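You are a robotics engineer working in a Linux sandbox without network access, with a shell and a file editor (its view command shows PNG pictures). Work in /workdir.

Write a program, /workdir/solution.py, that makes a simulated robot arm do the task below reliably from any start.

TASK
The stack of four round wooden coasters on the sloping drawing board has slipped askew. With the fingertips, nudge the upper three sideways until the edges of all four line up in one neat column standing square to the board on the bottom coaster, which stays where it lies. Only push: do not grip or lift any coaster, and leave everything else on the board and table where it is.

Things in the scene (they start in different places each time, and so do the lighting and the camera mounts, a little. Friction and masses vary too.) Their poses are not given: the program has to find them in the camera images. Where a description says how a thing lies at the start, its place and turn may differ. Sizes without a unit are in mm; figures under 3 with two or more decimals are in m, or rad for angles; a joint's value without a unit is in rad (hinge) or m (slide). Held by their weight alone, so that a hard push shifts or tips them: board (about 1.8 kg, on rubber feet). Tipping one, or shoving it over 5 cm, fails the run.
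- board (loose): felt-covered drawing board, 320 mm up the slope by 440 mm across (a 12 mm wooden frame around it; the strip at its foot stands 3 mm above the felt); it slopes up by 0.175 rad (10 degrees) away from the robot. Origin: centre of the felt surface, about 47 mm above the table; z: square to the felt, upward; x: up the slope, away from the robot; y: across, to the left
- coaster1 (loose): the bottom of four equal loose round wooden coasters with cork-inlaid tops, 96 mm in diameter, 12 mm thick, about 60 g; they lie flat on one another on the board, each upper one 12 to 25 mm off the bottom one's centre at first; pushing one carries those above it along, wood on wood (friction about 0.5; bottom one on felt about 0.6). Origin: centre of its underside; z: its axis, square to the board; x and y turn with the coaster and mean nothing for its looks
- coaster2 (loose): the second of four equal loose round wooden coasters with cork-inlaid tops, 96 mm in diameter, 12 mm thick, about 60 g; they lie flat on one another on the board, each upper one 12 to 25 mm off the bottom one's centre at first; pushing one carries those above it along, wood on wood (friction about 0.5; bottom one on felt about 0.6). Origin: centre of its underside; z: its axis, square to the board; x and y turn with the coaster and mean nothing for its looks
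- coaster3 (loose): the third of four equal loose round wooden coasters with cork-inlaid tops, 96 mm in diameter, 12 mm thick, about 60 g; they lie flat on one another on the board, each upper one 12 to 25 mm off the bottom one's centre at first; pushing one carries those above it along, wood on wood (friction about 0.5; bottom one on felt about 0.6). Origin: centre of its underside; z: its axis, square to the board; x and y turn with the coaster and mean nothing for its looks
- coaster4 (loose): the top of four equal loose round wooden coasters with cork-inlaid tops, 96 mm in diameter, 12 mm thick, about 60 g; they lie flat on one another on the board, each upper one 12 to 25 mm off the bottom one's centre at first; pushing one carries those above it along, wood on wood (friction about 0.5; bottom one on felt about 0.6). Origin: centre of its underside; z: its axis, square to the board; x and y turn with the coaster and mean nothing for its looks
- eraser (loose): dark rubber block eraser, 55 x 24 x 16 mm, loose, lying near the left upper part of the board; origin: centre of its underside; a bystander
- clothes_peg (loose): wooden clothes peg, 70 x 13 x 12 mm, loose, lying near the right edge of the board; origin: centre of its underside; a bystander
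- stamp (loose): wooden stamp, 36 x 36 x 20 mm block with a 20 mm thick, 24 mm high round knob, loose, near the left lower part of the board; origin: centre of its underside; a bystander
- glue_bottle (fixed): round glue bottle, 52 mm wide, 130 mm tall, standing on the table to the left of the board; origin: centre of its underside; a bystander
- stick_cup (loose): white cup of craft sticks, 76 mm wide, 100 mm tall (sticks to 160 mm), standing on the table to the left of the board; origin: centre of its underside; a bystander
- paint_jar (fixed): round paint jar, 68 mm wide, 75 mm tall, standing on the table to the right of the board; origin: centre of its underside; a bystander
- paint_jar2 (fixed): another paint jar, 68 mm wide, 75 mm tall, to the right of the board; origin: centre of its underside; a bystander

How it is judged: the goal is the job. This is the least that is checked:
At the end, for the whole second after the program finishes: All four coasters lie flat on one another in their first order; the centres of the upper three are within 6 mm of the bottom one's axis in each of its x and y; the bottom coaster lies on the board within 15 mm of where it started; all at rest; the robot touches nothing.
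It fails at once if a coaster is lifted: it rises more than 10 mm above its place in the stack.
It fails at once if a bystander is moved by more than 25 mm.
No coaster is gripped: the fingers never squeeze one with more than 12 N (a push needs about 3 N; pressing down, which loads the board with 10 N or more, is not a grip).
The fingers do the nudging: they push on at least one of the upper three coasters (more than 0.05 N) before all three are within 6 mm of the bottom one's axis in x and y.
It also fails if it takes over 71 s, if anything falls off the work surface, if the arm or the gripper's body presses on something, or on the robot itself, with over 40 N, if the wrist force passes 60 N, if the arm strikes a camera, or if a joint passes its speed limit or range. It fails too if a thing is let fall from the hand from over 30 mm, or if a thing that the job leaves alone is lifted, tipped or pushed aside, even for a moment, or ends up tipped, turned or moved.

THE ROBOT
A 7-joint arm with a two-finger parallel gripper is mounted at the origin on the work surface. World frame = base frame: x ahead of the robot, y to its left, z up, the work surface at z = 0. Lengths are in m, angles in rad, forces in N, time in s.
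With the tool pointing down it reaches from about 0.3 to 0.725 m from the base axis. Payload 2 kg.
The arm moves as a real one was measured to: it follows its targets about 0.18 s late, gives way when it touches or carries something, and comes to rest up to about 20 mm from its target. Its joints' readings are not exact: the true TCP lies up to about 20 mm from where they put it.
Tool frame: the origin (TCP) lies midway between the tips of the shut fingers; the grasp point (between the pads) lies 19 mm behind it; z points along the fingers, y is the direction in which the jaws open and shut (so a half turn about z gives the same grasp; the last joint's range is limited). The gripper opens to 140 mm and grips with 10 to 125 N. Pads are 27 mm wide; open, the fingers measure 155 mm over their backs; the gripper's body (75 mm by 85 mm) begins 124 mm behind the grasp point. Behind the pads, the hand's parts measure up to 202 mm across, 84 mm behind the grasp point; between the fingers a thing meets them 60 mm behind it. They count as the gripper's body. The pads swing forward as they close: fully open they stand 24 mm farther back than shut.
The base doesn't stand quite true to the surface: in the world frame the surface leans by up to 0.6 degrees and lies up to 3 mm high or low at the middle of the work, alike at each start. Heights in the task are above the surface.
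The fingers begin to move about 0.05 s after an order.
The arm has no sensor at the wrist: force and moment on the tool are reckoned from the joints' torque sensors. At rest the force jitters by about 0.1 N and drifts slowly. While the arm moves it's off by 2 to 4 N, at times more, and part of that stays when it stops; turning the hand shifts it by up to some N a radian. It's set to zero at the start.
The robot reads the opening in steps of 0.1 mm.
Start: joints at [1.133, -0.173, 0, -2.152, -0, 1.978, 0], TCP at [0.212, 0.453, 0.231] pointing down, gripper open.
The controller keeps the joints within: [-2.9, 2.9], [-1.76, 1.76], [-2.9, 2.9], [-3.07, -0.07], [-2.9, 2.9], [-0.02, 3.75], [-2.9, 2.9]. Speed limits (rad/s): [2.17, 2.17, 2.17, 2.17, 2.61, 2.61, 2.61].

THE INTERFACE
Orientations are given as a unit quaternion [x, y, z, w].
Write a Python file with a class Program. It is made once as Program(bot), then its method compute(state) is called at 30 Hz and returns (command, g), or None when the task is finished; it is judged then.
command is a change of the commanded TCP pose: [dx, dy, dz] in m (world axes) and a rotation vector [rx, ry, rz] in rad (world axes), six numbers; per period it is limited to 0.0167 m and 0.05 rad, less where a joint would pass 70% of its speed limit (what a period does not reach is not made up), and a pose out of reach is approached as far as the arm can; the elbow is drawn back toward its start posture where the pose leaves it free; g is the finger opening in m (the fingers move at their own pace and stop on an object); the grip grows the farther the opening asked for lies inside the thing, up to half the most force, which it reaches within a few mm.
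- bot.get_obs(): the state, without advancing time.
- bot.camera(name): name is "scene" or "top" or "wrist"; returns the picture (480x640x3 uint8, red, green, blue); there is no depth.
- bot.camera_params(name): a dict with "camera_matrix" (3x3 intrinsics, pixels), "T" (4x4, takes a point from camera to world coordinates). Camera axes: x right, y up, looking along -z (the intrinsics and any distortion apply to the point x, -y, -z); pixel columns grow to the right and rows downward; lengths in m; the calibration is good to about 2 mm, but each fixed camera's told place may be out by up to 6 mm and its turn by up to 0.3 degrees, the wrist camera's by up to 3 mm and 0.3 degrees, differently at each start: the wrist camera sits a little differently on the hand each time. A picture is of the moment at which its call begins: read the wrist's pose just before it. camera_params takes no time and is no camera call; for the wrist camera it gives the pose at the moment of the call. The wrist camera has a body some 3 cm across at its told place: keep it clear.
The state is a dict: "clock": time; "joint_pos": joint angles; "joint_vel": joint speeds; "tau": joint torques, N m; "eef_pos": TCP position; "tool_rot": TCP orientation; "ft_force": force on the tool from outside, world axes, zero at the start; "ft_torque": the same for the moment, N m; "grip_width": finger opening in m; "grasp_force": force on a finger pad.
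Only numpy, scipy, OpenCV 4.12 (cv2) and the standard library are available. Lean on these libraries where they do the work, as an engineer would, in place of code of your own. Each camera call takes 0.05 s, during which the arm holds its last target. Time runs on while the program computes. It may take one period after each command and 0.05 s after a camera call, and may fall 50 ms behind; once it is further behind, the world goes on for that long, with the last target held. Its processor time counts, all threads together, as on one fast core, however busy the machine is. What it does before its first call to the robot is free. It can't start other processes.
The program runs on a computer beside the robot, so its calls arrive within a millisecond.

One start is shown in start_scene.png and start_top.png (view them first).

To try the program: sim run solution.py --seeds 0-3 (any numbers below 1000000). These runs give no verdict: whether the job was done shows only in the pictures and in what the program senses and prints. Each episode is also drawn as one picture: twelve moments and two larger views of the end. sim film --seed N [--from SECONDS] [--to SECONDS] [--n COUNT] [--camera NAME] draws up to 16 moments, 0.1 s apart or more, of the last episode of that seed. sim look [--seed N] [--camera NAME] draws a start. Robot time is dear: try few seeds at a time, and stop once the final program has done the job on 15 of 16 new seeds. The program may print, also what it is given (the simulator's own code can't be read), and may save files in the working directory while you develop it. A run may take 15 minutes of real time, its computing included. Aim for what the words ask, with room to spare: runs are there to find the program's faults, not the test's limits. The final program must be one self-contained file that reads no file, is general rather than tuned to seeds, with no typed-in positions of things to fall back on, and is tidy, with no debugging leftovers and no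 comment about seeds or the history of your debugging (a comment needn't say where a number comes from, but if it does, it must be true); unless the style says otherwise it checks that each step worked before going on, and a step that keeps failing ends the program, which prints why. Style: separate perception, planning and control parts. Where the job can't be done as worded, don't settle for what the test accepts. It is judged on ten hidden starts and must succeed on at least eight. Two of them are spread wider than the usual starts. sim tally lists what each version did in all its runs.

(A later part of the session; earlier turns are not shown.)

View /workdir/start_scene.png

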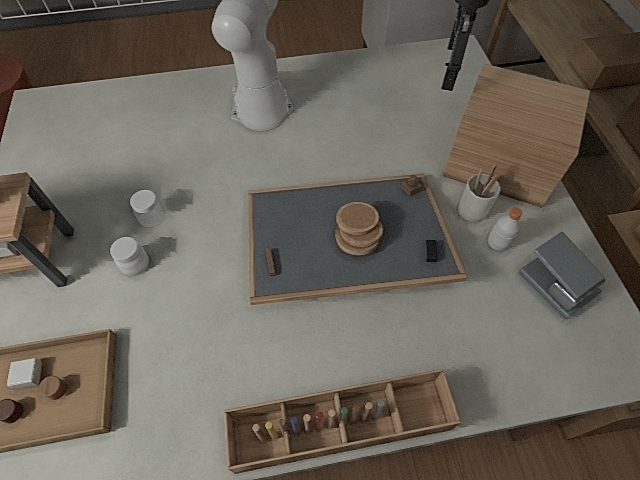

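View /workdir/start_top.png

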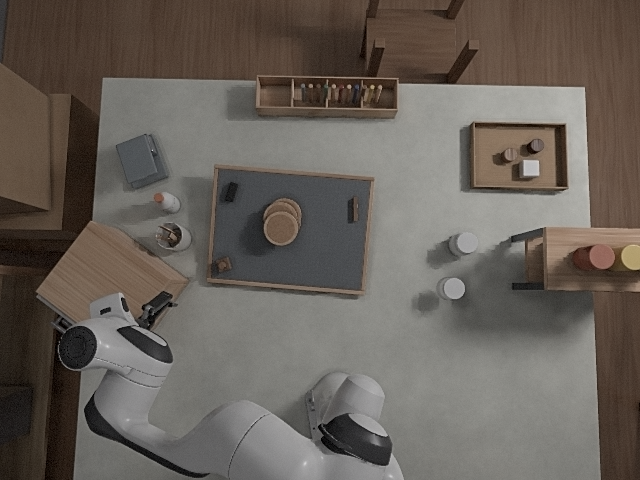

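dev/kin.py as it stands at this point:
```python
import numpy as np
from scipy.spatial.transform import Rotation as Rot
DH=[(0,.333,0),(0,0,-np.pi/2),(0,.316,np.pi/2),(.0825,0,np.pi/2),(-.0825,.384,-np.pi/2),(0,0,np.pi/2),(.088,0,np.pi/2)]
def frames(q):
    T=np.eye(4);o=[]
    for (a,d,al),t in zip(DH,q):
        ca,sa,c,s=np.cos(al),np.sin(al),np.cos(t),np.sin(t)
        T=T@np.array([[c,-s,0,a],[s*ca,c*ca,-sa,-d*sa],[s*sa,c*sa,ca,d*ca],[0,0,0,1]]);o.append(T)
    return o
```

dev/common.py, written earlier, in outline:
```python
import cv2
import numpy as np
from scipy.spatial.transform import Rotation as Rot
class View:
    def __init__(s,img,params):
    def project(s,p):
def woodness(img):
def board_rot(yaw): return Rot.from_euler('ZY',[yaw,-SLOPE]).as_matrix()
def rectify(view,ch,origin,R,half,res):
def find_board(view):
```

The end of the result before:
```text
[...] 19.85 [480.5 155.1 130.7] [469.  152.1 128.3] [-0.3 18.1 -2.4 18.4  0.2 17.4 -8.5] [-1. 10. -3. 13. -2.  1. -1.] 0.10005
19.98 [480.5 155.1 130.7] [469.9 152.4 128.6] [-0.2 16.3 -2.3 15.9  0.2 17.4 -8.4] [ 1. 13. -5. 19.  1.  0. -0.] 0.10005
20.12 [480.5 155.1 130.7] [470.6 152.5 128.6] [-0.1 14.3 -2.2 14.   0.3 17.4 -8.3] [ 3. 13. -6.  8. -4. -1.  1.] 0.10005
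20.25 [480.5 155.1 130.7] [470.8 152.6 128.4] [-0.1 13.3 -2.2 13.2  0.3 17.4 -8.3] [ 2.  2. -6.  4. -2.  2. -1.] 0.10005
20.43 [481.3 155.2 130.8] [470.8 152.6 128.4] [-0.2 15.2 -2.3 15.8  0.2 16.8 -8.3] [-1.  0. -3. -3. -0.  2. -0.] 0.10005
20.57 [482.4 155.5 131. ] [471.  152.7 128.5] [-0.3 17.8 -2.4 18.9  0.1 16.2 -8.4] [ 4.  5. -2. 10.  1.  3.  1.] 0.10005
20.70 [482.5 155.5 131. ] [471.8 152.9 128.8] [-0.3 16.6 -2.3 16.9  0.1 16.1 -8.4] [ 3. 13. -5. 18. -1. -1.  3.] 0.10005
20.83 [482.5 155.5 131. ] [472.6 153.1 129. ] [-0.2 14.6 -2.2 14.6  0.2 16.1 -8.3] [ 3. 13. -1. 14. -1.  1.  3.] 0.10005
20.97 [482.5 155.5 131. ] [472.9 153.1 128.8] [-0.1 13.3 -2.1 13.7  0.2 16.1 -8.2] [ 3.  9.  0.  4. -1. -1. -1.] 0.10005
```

```bash
cd /workdir; cat > dev/t3.py <<'E'
import sys; sys.path.insert(0,'dev')
from kin import *; from common import board_rot
np.set_printoptions(precision=2,suppress=True,linewidth=200)
q0=np.array([1.133,-0.173,0,-2.152,0,1.978,0])
def fk(q):
    F=frames(q);p=F[-1][:3,3]+.350866*F[-1][:3,2]
    return p,Rot.from_matrix(F[-1][:3,:3]),np.array([np.r_[np.cross(f[:3,2],p-f[:3,3]),f[:3,2]] for f in F]).T,F
CAM=np.array([-.0707,-.0193,-.2239])
def view(c,B,az,tilt=np.radians(40),dist=.33):
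    R=Rot.from_matrix(B)*Rot.from_euler('ZYX',[az,-tilt,np.pi])
    look=np.array([.2115,0,.977]); return c+.024*B[:,2]-R.apply(CAM+dist*look+[0,.0193,0]),R
def go(q,p1,R1,T,bump=0):
    p0,R0,_,_=fk(q); rv=(R1*R0.inv()).as_rotvec(); n=int(T*30); vm=np.zeros(7); lo=q.copy();hi=q.copy()
    for i in range(1,n+1):
        u=i/n;u=u*u*(3-2*u); p=p0+u*(p1-p0)+[0,0,bump*4*u*(1-u)];R=Rot.from_rotvec(u*rv)*R0; qq=q.copy()
        for k in range(2):
            a,b,J,F=fk(q); Ji=np.linalg.pinv(J); q=q+Ji@np.r_[p-a,(R*b.inv()).as_rotvec()]+(k==0)*.03*(np.eye(7)-Ji@J)@(q0-q)
        vm=np.maximum(vm,abs(q-qq)*30); lo=np.minimum(lo,q);hi=np.maximum(hi,q)
    print('  q',q,'vmax',vm,'q4min %.2f q6max %.2f ang %.2f'%(lo[3],hi[5],np.linalg.norm(rv)),'wrist',F[-1][:3,3]); return q
for c,yaw in (((.42,0),.3),((.42,.2),-.3),((.5,.08),0),((.62,-.1),-.3),((.62,.2),.3),((.42,-.1),.3)):
    c=np.r_[c,.047];B=board_rot(yaw);rad=np.arctan2(c[1],c[0])-yaw;print(c,yaw)
    q=go(q0,*view(c,B,rad-1.05),2.8,.06); q=go(q,*view(c,B,rad+1.05),3.0,.03)
    q=go(q,c+.08*B[:,2],Rot.from_matrix(B)*Rot.from_euler('ZX',[rad,np.pi]),2)
E
python3 dev/t3.py
```

```text
[0.42 0.   0.05] 0.3
  q [ 0.07 -0.67  0.66 -2.93 -0.53  2.37  2.13] vmax [0.63 0.55 0.37 0.48 0.29 0.31 1.03] q4min -2.93 q6max 2.37 ang 2.31 wrist [0.22 0.23 0.4 ]
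  q [-32.06 -60.1   40.92 -96.77   1.45  -7.09  21.55] vmax [2624.18  472.06 5342.17 2681.02 3536.95 1744.13 1613.84] q4min -148.06 q6max 8.61 ang 2.10 wrist [ 0.22 -0.27  0.37]
  q [-31.27 -60.37  41.09 -96.48  -0.23  -6.71  21.71] vmax [2.71 0.99 2.43 0.61 4.53 1.18 3.51] q4min -96.84 q6max -6.70 ang 1.24 wrist [ 0.35 -0.02  0.47]
[0.42 0.2  0.05] -0.3
  q [ 0.56 -0.21  0.6  -2.64 -0.9   2.1   2.4 ] vmax [0.45 0.47 0.49 0.38 0.47 0.22 1.25] q4min -2.68 q6max 2.22 ang 1.91 wrist [0.13 0.38 0.36]
  q [ 0.27  0.1  -0.6  -2.41 -2.18  4.1   0.55] vmax [7.   2.86 6.37 0.85 2.28 5.76 3.64] q4min -3.19 q6max 4.10 ang 2.10 wrist [ 0.34 -0.07  0.42]
  q [ 0.86  0.19 -0.3  -1.99 -3.24  4.    3.33] vmax [0.85 0.44 1.24 0.48 1.25 0.58 2.73] q4min -2.46 q6max 4.10 ang 1.24 wrist [0.35 0.22 0.47]
[0.5  0.08 0.05] 0
  q [ 0.38 -0.21  0.37 -2.64 -1.    2.21  2.41] vmax [0.59 0.49 0.37 0.41 0.58 0.22 1.28] q4min -2.71 q6max 2.29 ang 2.17 wrist [0.26 0.3  0.38]
  q [ 1.66 -0.45 -2.16 -2.21 -2.54  3.92  0.86] vmax [3.02 1.43 3.   0.99 1.59 1.59 1.97] q4min -3.03 q6max 3.92 ang 2.10 wrist [ 0.34 -0.19  0.39]
  q [ 1.28  0.82 -1.56 -2.02 -2.16  4.27  2.32] vmax [2.79 1.59 3.5  0.46 1.25 0.86 2.66] q4min -2.35 q6max 4.27 ang 1.24 wrist [0.42 0.08 0.47]
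[ 0.62 -0.1   0.05] -0.3
  q [ 0.45  0.08 -0.16 -2.32 -1.1   2.23  2.34] vmax [0.68 0.7  0.44 0.4  0.75 0.3  1.41] q4min -2.60 q6max 2.27 ang 2.46 wrist [0.46 0.19 0.38]
  q [ 1.85 -0.62 -2.45 -1.78 -2.59  3.96  1.1 ] vmax [1.82 0.88 2.19 0.94 1.7  1.47 2.39] q4min -2.64 q6max 3.96 ang 2.10 wrist [ 0.38 -0.31  0.39]
  q [ 2.88 -0.63 -2.93 -1.3  -3.32  4.19  3.27] vmax [1.12 0.42 0.56 0.68 1.01 0.56 2.18] q4min -1.88 q6max 4.19 ang 1.24 wrist [ 0.55 -0.08  0.47]
[0.62 0.2  0.05] 0.3
  q [ 0.77  0.12 -0.04 -2.26 -1.1   2.26  2.31] vmax [0.45 0.52 0.32 0.27 0.78 0.32 1.43] q4min -2.45 q6max 2.34 ang 2.03 wrist [0.35 0.38 0.38]
  q [ 2.37 -0.7  -2.45 -1.66 -2.65  3.99  1.16] vmax [3.39 1.32 3.57 0.79 3.33 1.05 2.92] q4min -2.55 q6max 3.99 ang 2.10 wrist [ 0.5  -0.1   0.39]
  q [ 3.35 -0.73 -2.95 -1.13 -3.29  4.26  3.23] vmax [1.06 0.46 0.57 0.76 0.87 0.59 2.01] q4min -1.77 q6max 4.26 ang 1.24 wrist [0.55 0.18 0.47]
[ 0.42 -0.1   0.05] 0.3
  q [-0.08 -0.61  0.48 -2.91 -0.65  2.36  2.16] vmax [0.75 0.6  0.26 0.49 0.32 0.42 1.  ] q4min -2.93 q6max 2.36 ang 2.52 wrist [0.28 0.16 0.41]
  q [ 0.25 -1.15 -1.46 -2.8  -0.41  2.34 -1.49] vmax [3.74 4.16 7.03 0.92 3.23 3.54 4.24] q4min -3.60 q6max 2.79 ang 2.10 wrist [ 0.16 -0.33  0.37]
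  q [ 0.16 -0.49 -0.49 -2.74 -0.19  2.43  0.07] vmax [0.17 0.47 0.92 0.33 0.19 0.38 1.29] q4min -2.96 q6max 2.61 ang 1.24 wrist [ 0.35 -0.12  0.47]
```

```bash
cd /workdir; python3 - <<'E'
s=open('dev/t3.py').read()
a=s.index('for c,yaw in')
s=s[:a]+'''
def view(c,B,rad,side,roll=np.radians(38),yaw=np.radians(30),dist=.37):
    R=Rot.from_matrix(B)*Rot.from_euler('Z',rad)*Rot.from_euler('XZX',[side*roll,side*yaw,np.pi])
    look=np.array([.34,0.04,.94]); p=c+.024*B[:,2]-R.apply(CAM+dist*look)
    l=B.T@R.apply(look); print('  elev %.0f az %.0f'%(np.degrees(np.arcsin(-l[2])),np.degrees(np.arctan2(l[1],l[0])-rad)),
      'low',np.round([(p+R.apply([0,y,z])-c)@B for y,z in((.078,-.024),(-.078,-.024),(.101,-.1),(-.101,-.1))],2).tolist())
    return p,R
for c,yaw in (((.42,0),.3),((.42,.2),-.3),((.5,.08),0),((.62,-.1),-.3),((.62,.2),.3),((.42,-.1),.3)):
    c=np.r_[c,.047];B=board_rot(yaw);rad=np.arctan2(c[1],c[0])-yaw;print(c,yaw)
    q=go(q0,*view(c,B,rad,-1),2.8,.06); q=go(q,*view(c,B,rad,1),3.0,.03)
    q=go(q,c+.08*B[:,2],Rot.from_matrix(B)*Rot.from_euler('ZX',[rad,np.pi]),2)
'''
open('dev/t3.py','w').write(s)
E
python3 dev/t3.py
```

```text
[0.42 0.   0.05] 0.3
  elev 38 az -70 low [[-0.07, 0.08, 0.17], [0.04, 0.16, 0.08], [-0.07, 0.11, 0.24], [0.07, 0.22, 0.13]]
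  q [ 0.66 -0.26  0.07 -2.55 -0.57  1.9   1.59] vmax [0.3  0.25 0.11 0.24 0.27 0.17 0.79] q4min -2.55 q6max 1.98 ang 1.80 wrist [0.31 0.29 0.43]
  elev 41 az 65 low [[-0.06, -0.16, 0.08], [-0.1, -0.03, 0.16], [-0.06, -0.22, 0.13], [-0.12, -0.06, 0.23]]
  q [ 0.71 -0.9  -1.46 -2.47 -0.23  2.   -0.98] vmax [0.47 0.88 0.94 0.55 0.36 0.36 1.56] q4min -3.03 q6max 2.26 ang 1.64 wrist [ 0.31 -0.34  0.4 ]
  q [ 0.34 -0.54 -0.42 -2.79 -0.24  2.44  0.13] vmax [0.37 0.23 0.83 0.4  0.08 0.45 0.93] q4min -2.82 q6max 2.45 ang 0.84 wrist [ 0.35 -0.02  0.47]
[0.42 0.2  0.05] -0.3
  elev 38 az -70 low [[-0.1, -0.02, 0.17], [-0.12, 0.11, 0.08], [-0.13, -0.0, 0.24], [-0.15, 0.17, 0.13]]
  q [ 1.09  0.08  0.1  -2.27 -0.64  1.77  1.64] vmax [0.13 0.34 0.18 0.1  0.36 0.13 0.86] q4min -2.28 q6max 1.98 ang 1.46 wrist [0.18 0.48 0.38]
  elev 41 az 65 low [[0.11, -0.13, 0.08], [-0.02, -0.1, 0.16], [0.16, -0.17, 0.13], [-0.01, -0.13, 0.23]]
  q [ 1.17 -0.63 -1.26 -2.46 -0.06  2.1  -0.96] vmax [0.39 0.8  0.84 0.57 0.46 0.56 1.56] q4min -2.86 q6max 2.37 ang 1.64 wrist [ 0.45 -0.09  0.45]
  q [ 0.75 -0.3  -0.22 -2.6  -0.29  2.4   0.3 ] vmax [0.37 0.26 0.81 0.29 0.26 0.39 1.03] q4min -2.68 q6max 2.44 ang 0.84 wrist [0.35 0.22 0.47]
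[0.5  0.08 0.05] 0
  elev 38 az -70 low [[-0.1, 0.04, 0.17], [-0.04, 0.16, 0.08], [-0.11, 0.07, 0.24], [-0.04, 0.22, 0.13]]
  q [ 0.87  0.03 -0.05 -2.28 -0.66  1.88  1.59] vmax [0.21 0.33 0.19 0.12 0.35 0.13 0.82] q4min -2.31 q6max 1.98 ang 1.68 wrist [0.34 0.38 0.41]
  elev 41 az 65 low [[0.02, -0.17, 0.08], [-0.07, -0.08, 0.16], [0.04, -0.23, 0.13], [-0.08, -0.11, 0.23]]
  q [ 1.14 -0.78 -1.51 -2.34 -0.16  2.11 -0.93] vmax [0.51 0.7  0.9  0.53 0.55 0.58 1.64] q4min -2.82 q6max 2.49 ang 1.64 wrist [ 0.44 -0.24  0.42]
  q [ 0.67 -0.25 -0.5  -2.55 -0.25  2.48  0.2 ] vmax [0.38 0.41 0.85 0.33 0.2  0.45 0.93] q4min -2.61 q6max 2.51 ang 0.84 wrist [0.42 0.08 0.47]
[ 0.62 -0.1   0.05] -0.3
  elev 38 az -70 low [[-0.1, 0.04, 0.17], [-0.03, 0.16, 0.08], [-0.11, 0.07, 0.24], [-0.03, 0.22, 0.13]]
  q [ 0.74  0.31 -0.4  -1.94 -0.59  1.94  1.38] vmax [0.32 0.56 0.33 0.33 0.41 0.16 0.76] q4min -2.23 q6max 1.98 ang 1.97 wrist [0.56 0.23 0.41]
  elev 41 az 65 low [[0.02, -0.17, 0.08], [-0.07, -0.07, 0.16], [0.04, -0.23, 0.13], [-0.08, -0.11, 0.23]]
  q [ 1.31 -0.87 -1.76 -1.98 -0.22  2.08 -0.81] vmax [0.93 0.7  1.27 0.53 1.07 0.64 1.91] q4min -2.49 q6max 2.61 ang 1.64 wrist [ 0.46 -0.39  0.42]
  q [ 1.76 -0.4  -1.84 -2.12 -0.59  2.33  0.41] vmax [0.66 0.6  0.37 0.3  0.45 0.42 0.83] q4min -2.21 q6max 2.43 ang 0.84 wrist [ 0.55 -0.08  0.47]
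[0.62 0.2  0.05] 0.3
  elev 38 az -70 low [[-0.09, 0.06, 0.17], [-0.01, 0.16, 0.08], [-0.1, 0.09, 0.24], [-0.0, 0.23, 0.13]]
  q [ 1.03  0.34 -0.24 -1.88 -0.62  1.93  1.37] vmax [0.15 0.43 0.24 0.22 0.4  0.08 0.76] q4min -2.15 q6max 1.98 ang 1.54 wrist [0.41 0.46 0.42]
  elev 41 az 65 low [[-0.0, -0.17, 0.08], [-0.08, -0.06, 0.16], [0.01, -0.23, 0.13], [-0.09, -0.09, 0.23]]
  q [ 0.27  0.4  -0.53 -1.83  0.86  1.78 -1.5 ] vmax [0.88 0.75 0.72 0.62 1.57 1.09 2.25] q4min -2.43 q6max 2.64 ang 1.64 wrist [ 0.61 -0.14  0.41]
  q [ 0.7   0.19 -0.4  -2.06  0.11  2.41 -0.07] vmax [0.38 0.31 0.25 0.35 0.69 0.66 1.2 ] q4min -2.12 q6max 2.43 ang 0.84 wrist [0.55 0.18 0.47]
[ 0.42 -0.1   0.05] 0.3
  elev 38 az -70 low [[-0.05, 0.09, 0.17], [0.07, 0.15, 0.08], [-0.04, 0.13, 0.24], [0.12, 0.19, 0.13]]
  q [ 0.51 -0.27 -0.07 -2.53 -0.58  1.91  1.55] vmax [0.4  0.3  0.15 0.24 0.27 0.22 0.76] q4min -2.53 q6max 1.98 ang 2.00 wrist [0.38 0.19 0.44]
  elev 41 az 65 low [[-0.09, -0.14, 0.08], [-0.1, -0.01, 0.16], [-0.11, -0.2, 0.13], [-0.13, -0.03, 0.23]]
  q [ 0.58 -0.95 -1.53 -2.4  -0.26  1.97 -0.95] vmax [0.48 0.81 0.89 0.56 0.39 0.35 1.52] q4min -2.97 q6max 2.27 ang 1.64 wrist [ 0.24 -0.42  0.39]
  q [ 0.22 -0.51 -0.56 -2.73 -0.25  2.43  0.11] vmax [0.35 0.29 0.8  0.4  0.08 0.46 0.88] q4min -2.76 q6max 2.43 ang 0.84 wrist [ 0.35 -0.12  0.47]
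```

```bash
cd /workdir; sed -i 's/roll=np.radians(38),yaw=np.radians(30),dist=.37/roll=np.radians(33),yaw=np.radians(60),dist=.34/; s/rad,1),3.0,.03/rad,1),3.6,.03/' dev/t3.py; python3 dev/t3.py
```

```text
[0.42 0.   0.05] 0.3
  elev 38 az -80 low [[-0.07, 0.09, 0.13], [0.08, 0.11, 0.08], [-0.08, 0.12, 0.2], [0.11, 0.15, 0.14]]
  q [ 0.49 -0.27  0.11 -2.59 -0.56  2.06  2.03] vmax [0.42 0.32 0.15 0.27 0.26 0.17 1.01] q4min -2.59 q6max 2.06 ang 2.27 wrist [0.33 0.25 0.43]
  elev 40 az 75 low [[0.01, -0.14, 0.08], [-0.1, -0.04, 0.12], [0.01, -0.2, 0.14], [-0.13, -0.06, 0.19]]
  q [ 0.81 -0.95 -1.46 -2.5  -0.37  2.1  -1.34] vmax [0.49 0.72 0.99 0.54 0.36 0.44 1.91] q4min -3.15 q6max 2.56 ang 2.28 wrist [ 0.34 -0.3   0.4 ]
  q [ 0.35 -0.54 -0.43 -2.79 -0.25  2.44  0.13] vmax [0.43 0.29 0.89 0.4  0.12 0.44 1.19] q4min -2.84 q6max 2.48 ang 1.18 wrist [ 0.35 -0.02  0.47]
[0.42 0.2  0.05] -0.3
  elev 38 az -80 low [[-0.11, -0.02, 0.13], [-0.06, 0.12, 0.08], [-0.15, -0.01, 0.2], [-0.08, 0.17, 0.14]]
  q [ 0.98  0.06  0.11 -2.31 -0.66  1.91  2.1 ] vmax [0.2  0.38 0.22 0.16 0.36 0.06 1.13] q4min -2.35 q6max 1.98 ang 1.87 wrist [0.22 0.45 0.38]
  elev 40 az 75 low [[0.13, -0.06, 0.08], [-0.02, -0.11, 0.12], [0.18, -0.09, 0.14], [-0.01, -0.14, 0.19]]
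  q [ 1.34 -0.7  -1.33 -2.46 -0.26  2.19 -1.27] vmax [0.43 0.65 0.9  0.53 0.5  0.62 1.91] q4min -2.97 q6max 2.65 ang 2.28 wrist [ 0.46 -0.04  0.45]
  q [ 0.78 -0.3  -0.25 -2.6  -0.3   2.4   0.31] vmax [0.5  0.26 0.91 0.32 0.12 0.39 1.3 ] q4min -2.70 q6max 2.49 ang 1.18 wrist [0.35 0.22 0.47]
[0.5  0.08 0.05] 0
  elev 38 az -80 low [[-0.1, 0.05, 0.13], [0.02, 0.13, 0.08], [-0.13, 0.08, 0.2], [0.03, 0.19, 0.14]]
  q [ 0.77  0.02 -0.05 -2.31 -0.67  2.02  2.05] vmax [0.31 0.39 0.24 0.18 0.35 0.05 1.08] q4min -2.38 q6max 2.02 ang 2.13 wrist [0.36 0.35 0.41]
  elev 40 az 75 low [[0.07, -0.12, 0.08], [-0.07, -0.08, 0.12], [0.1, -0.17, 0.14], [-0.09, -0.11, 0.19]]
  q [ 1.26 -0.88 -1.53 -2.34 -0.38  2.18 -1.24] vmax [0.5  0.54 1.02 0.5  0.64 0.68 2.06] q4min -2.90 q6max 2.79 ang 2.28 wrist [ 0.46 -0.2   0.42]
  q [ 0.7  -0.26 -0.53 -2.55 -0.26  2.48  0.21] vmax [0.49 0.54 0.92 0.36 0.2  0.47 1.14] q4min -2.62 q6max 2.55 ang 1.18 wrist [0.42 0.08 0.47]
[ 0.62 -0.1   0.05] -0.3
  elev 38 az -80 low [[-0.1, 0.05, 0.13], [0.02, 0.13, 0.08], [-0.13, 0.08, 0.2], [0.03, 0.19, 0.14]]
  q [ 0.68  0.33 -0.43 -1.95 -0.55  2.06  1.83] vmax [0.42 0.62 0.4  0.42 0.42 0.1  1.03] q4min -2.32 q6max 2.06 ang 2.43 wrist [0.57 0.19 0.41]
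  elev 40 az 75 low [[0.07, -0.12, 0.08], [-0.07, -0.08, 0.12], [0.09, -0.17, 0.14], [-0.09, -0.11, 0.19]]
  q [ 1.39 -0.99 -1.73 -1.94 -0.47  2.11 -1.14] vmax [1.02 0.6  1.3  0.55 1.44 0.73 2.56] q4min -2.57 q6max 2.91 ang 2.28 wrist [ 0.5  -0.35  0.42]
  q [ 1.75 -0.41 -1.84 -2.11 -0.59  2.32  0.41] vmax [0.58 0.67 0.32 0.35 0.29 0.45 1.07] q4min -2.21 q6max 2.46 ang 1.18 wrist [ 0.55 -0.08  0.47]
[0.62 0.2  0.05] 0.3
  elev 38 az -80 low [[-0.1, 0.06, 0.13], [0.04, 0.13, 0.08], [-0.12, 0.09, 0.2], [0.06, 0.18, 0.14]]
  q [ 0.99  0.35 -0.29 -1.88 -0.57  2.05  1.81] vmax [0.22 0.48 0.3  0.29 0.41 0.06 1.04] q4min -2.18 q6max 2.05 ang 1.98 wrist [0.45 0.43 0.41]
  elev 40 az 75 low [[0.05, -0.13, 0.08], [-0.08, -0.07, 0.12], [0.07, -0.18, 0.14], [-0.1, -0.1, 0.19]]
  q [ 0.29  0.41 -0.45 -1.81  0.82  1.91 -1.95] vmax [0.98 0.63 1.08 0.58 2.52 1.17 3.36] q4min -2.52 q6max 2.94 ang 2.28 wrist [ 0.63 -0.09  0.41]
  q [ 0.71  0.19 -0.4  -2.06  0.11  2.41 -0.07] vmax [0.39 0.31 0.25 0.39 0.72 0.62 1.58] q4min -2.13 q6max 2.47 ang 1.18 wrist [0.55 0.18 0.47]
[ 0.42 -0.1   0.05] 0.3
  elev 38 az -80 low [[-0.05, 0.1, 0.13], [0.1, 0.09, 0.08], [-0.05, 0.14, 0.2], [0.14, 0.12, 0.14]]
  q [ 0.35 -0.26 -0.03 -2.56 -0.57  2.07  1.98] vmax [0.52 0.37 0.18 0.29 0.27 0.23 0.97] q4min -2.59 q6max 2.07 ang 2.48 wrist [0.39 0.15 0.44]
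  elev 40 az 75 low [[-0.02, -0.14, 0.08], [-0.11, -0.01, 0.12], [-0.03, -0.19, 0.14], [-0.14, -0.03, 0.19]]
  q [ 0.66 -1.   -1.53 -2.43 -0.4   2.06 -1.31] vmax [0.48 0.65 0.94 0.55 0.39 0.44 1.87] q4min -3.09 q6max 2.57 ang 2.28 wrist [ 0.28 -0.39  0.39]
  q [ 0.22 -0.51 -0.56 -2.73 -0.25  2.43  0.11] vmax [0.4  0.38 0.85 0.41 0.14 0.46 1.14] q4min -2.77 q6max 2.46 ang 1.18 wrist [ 0.35 -0.12  0.47]
```

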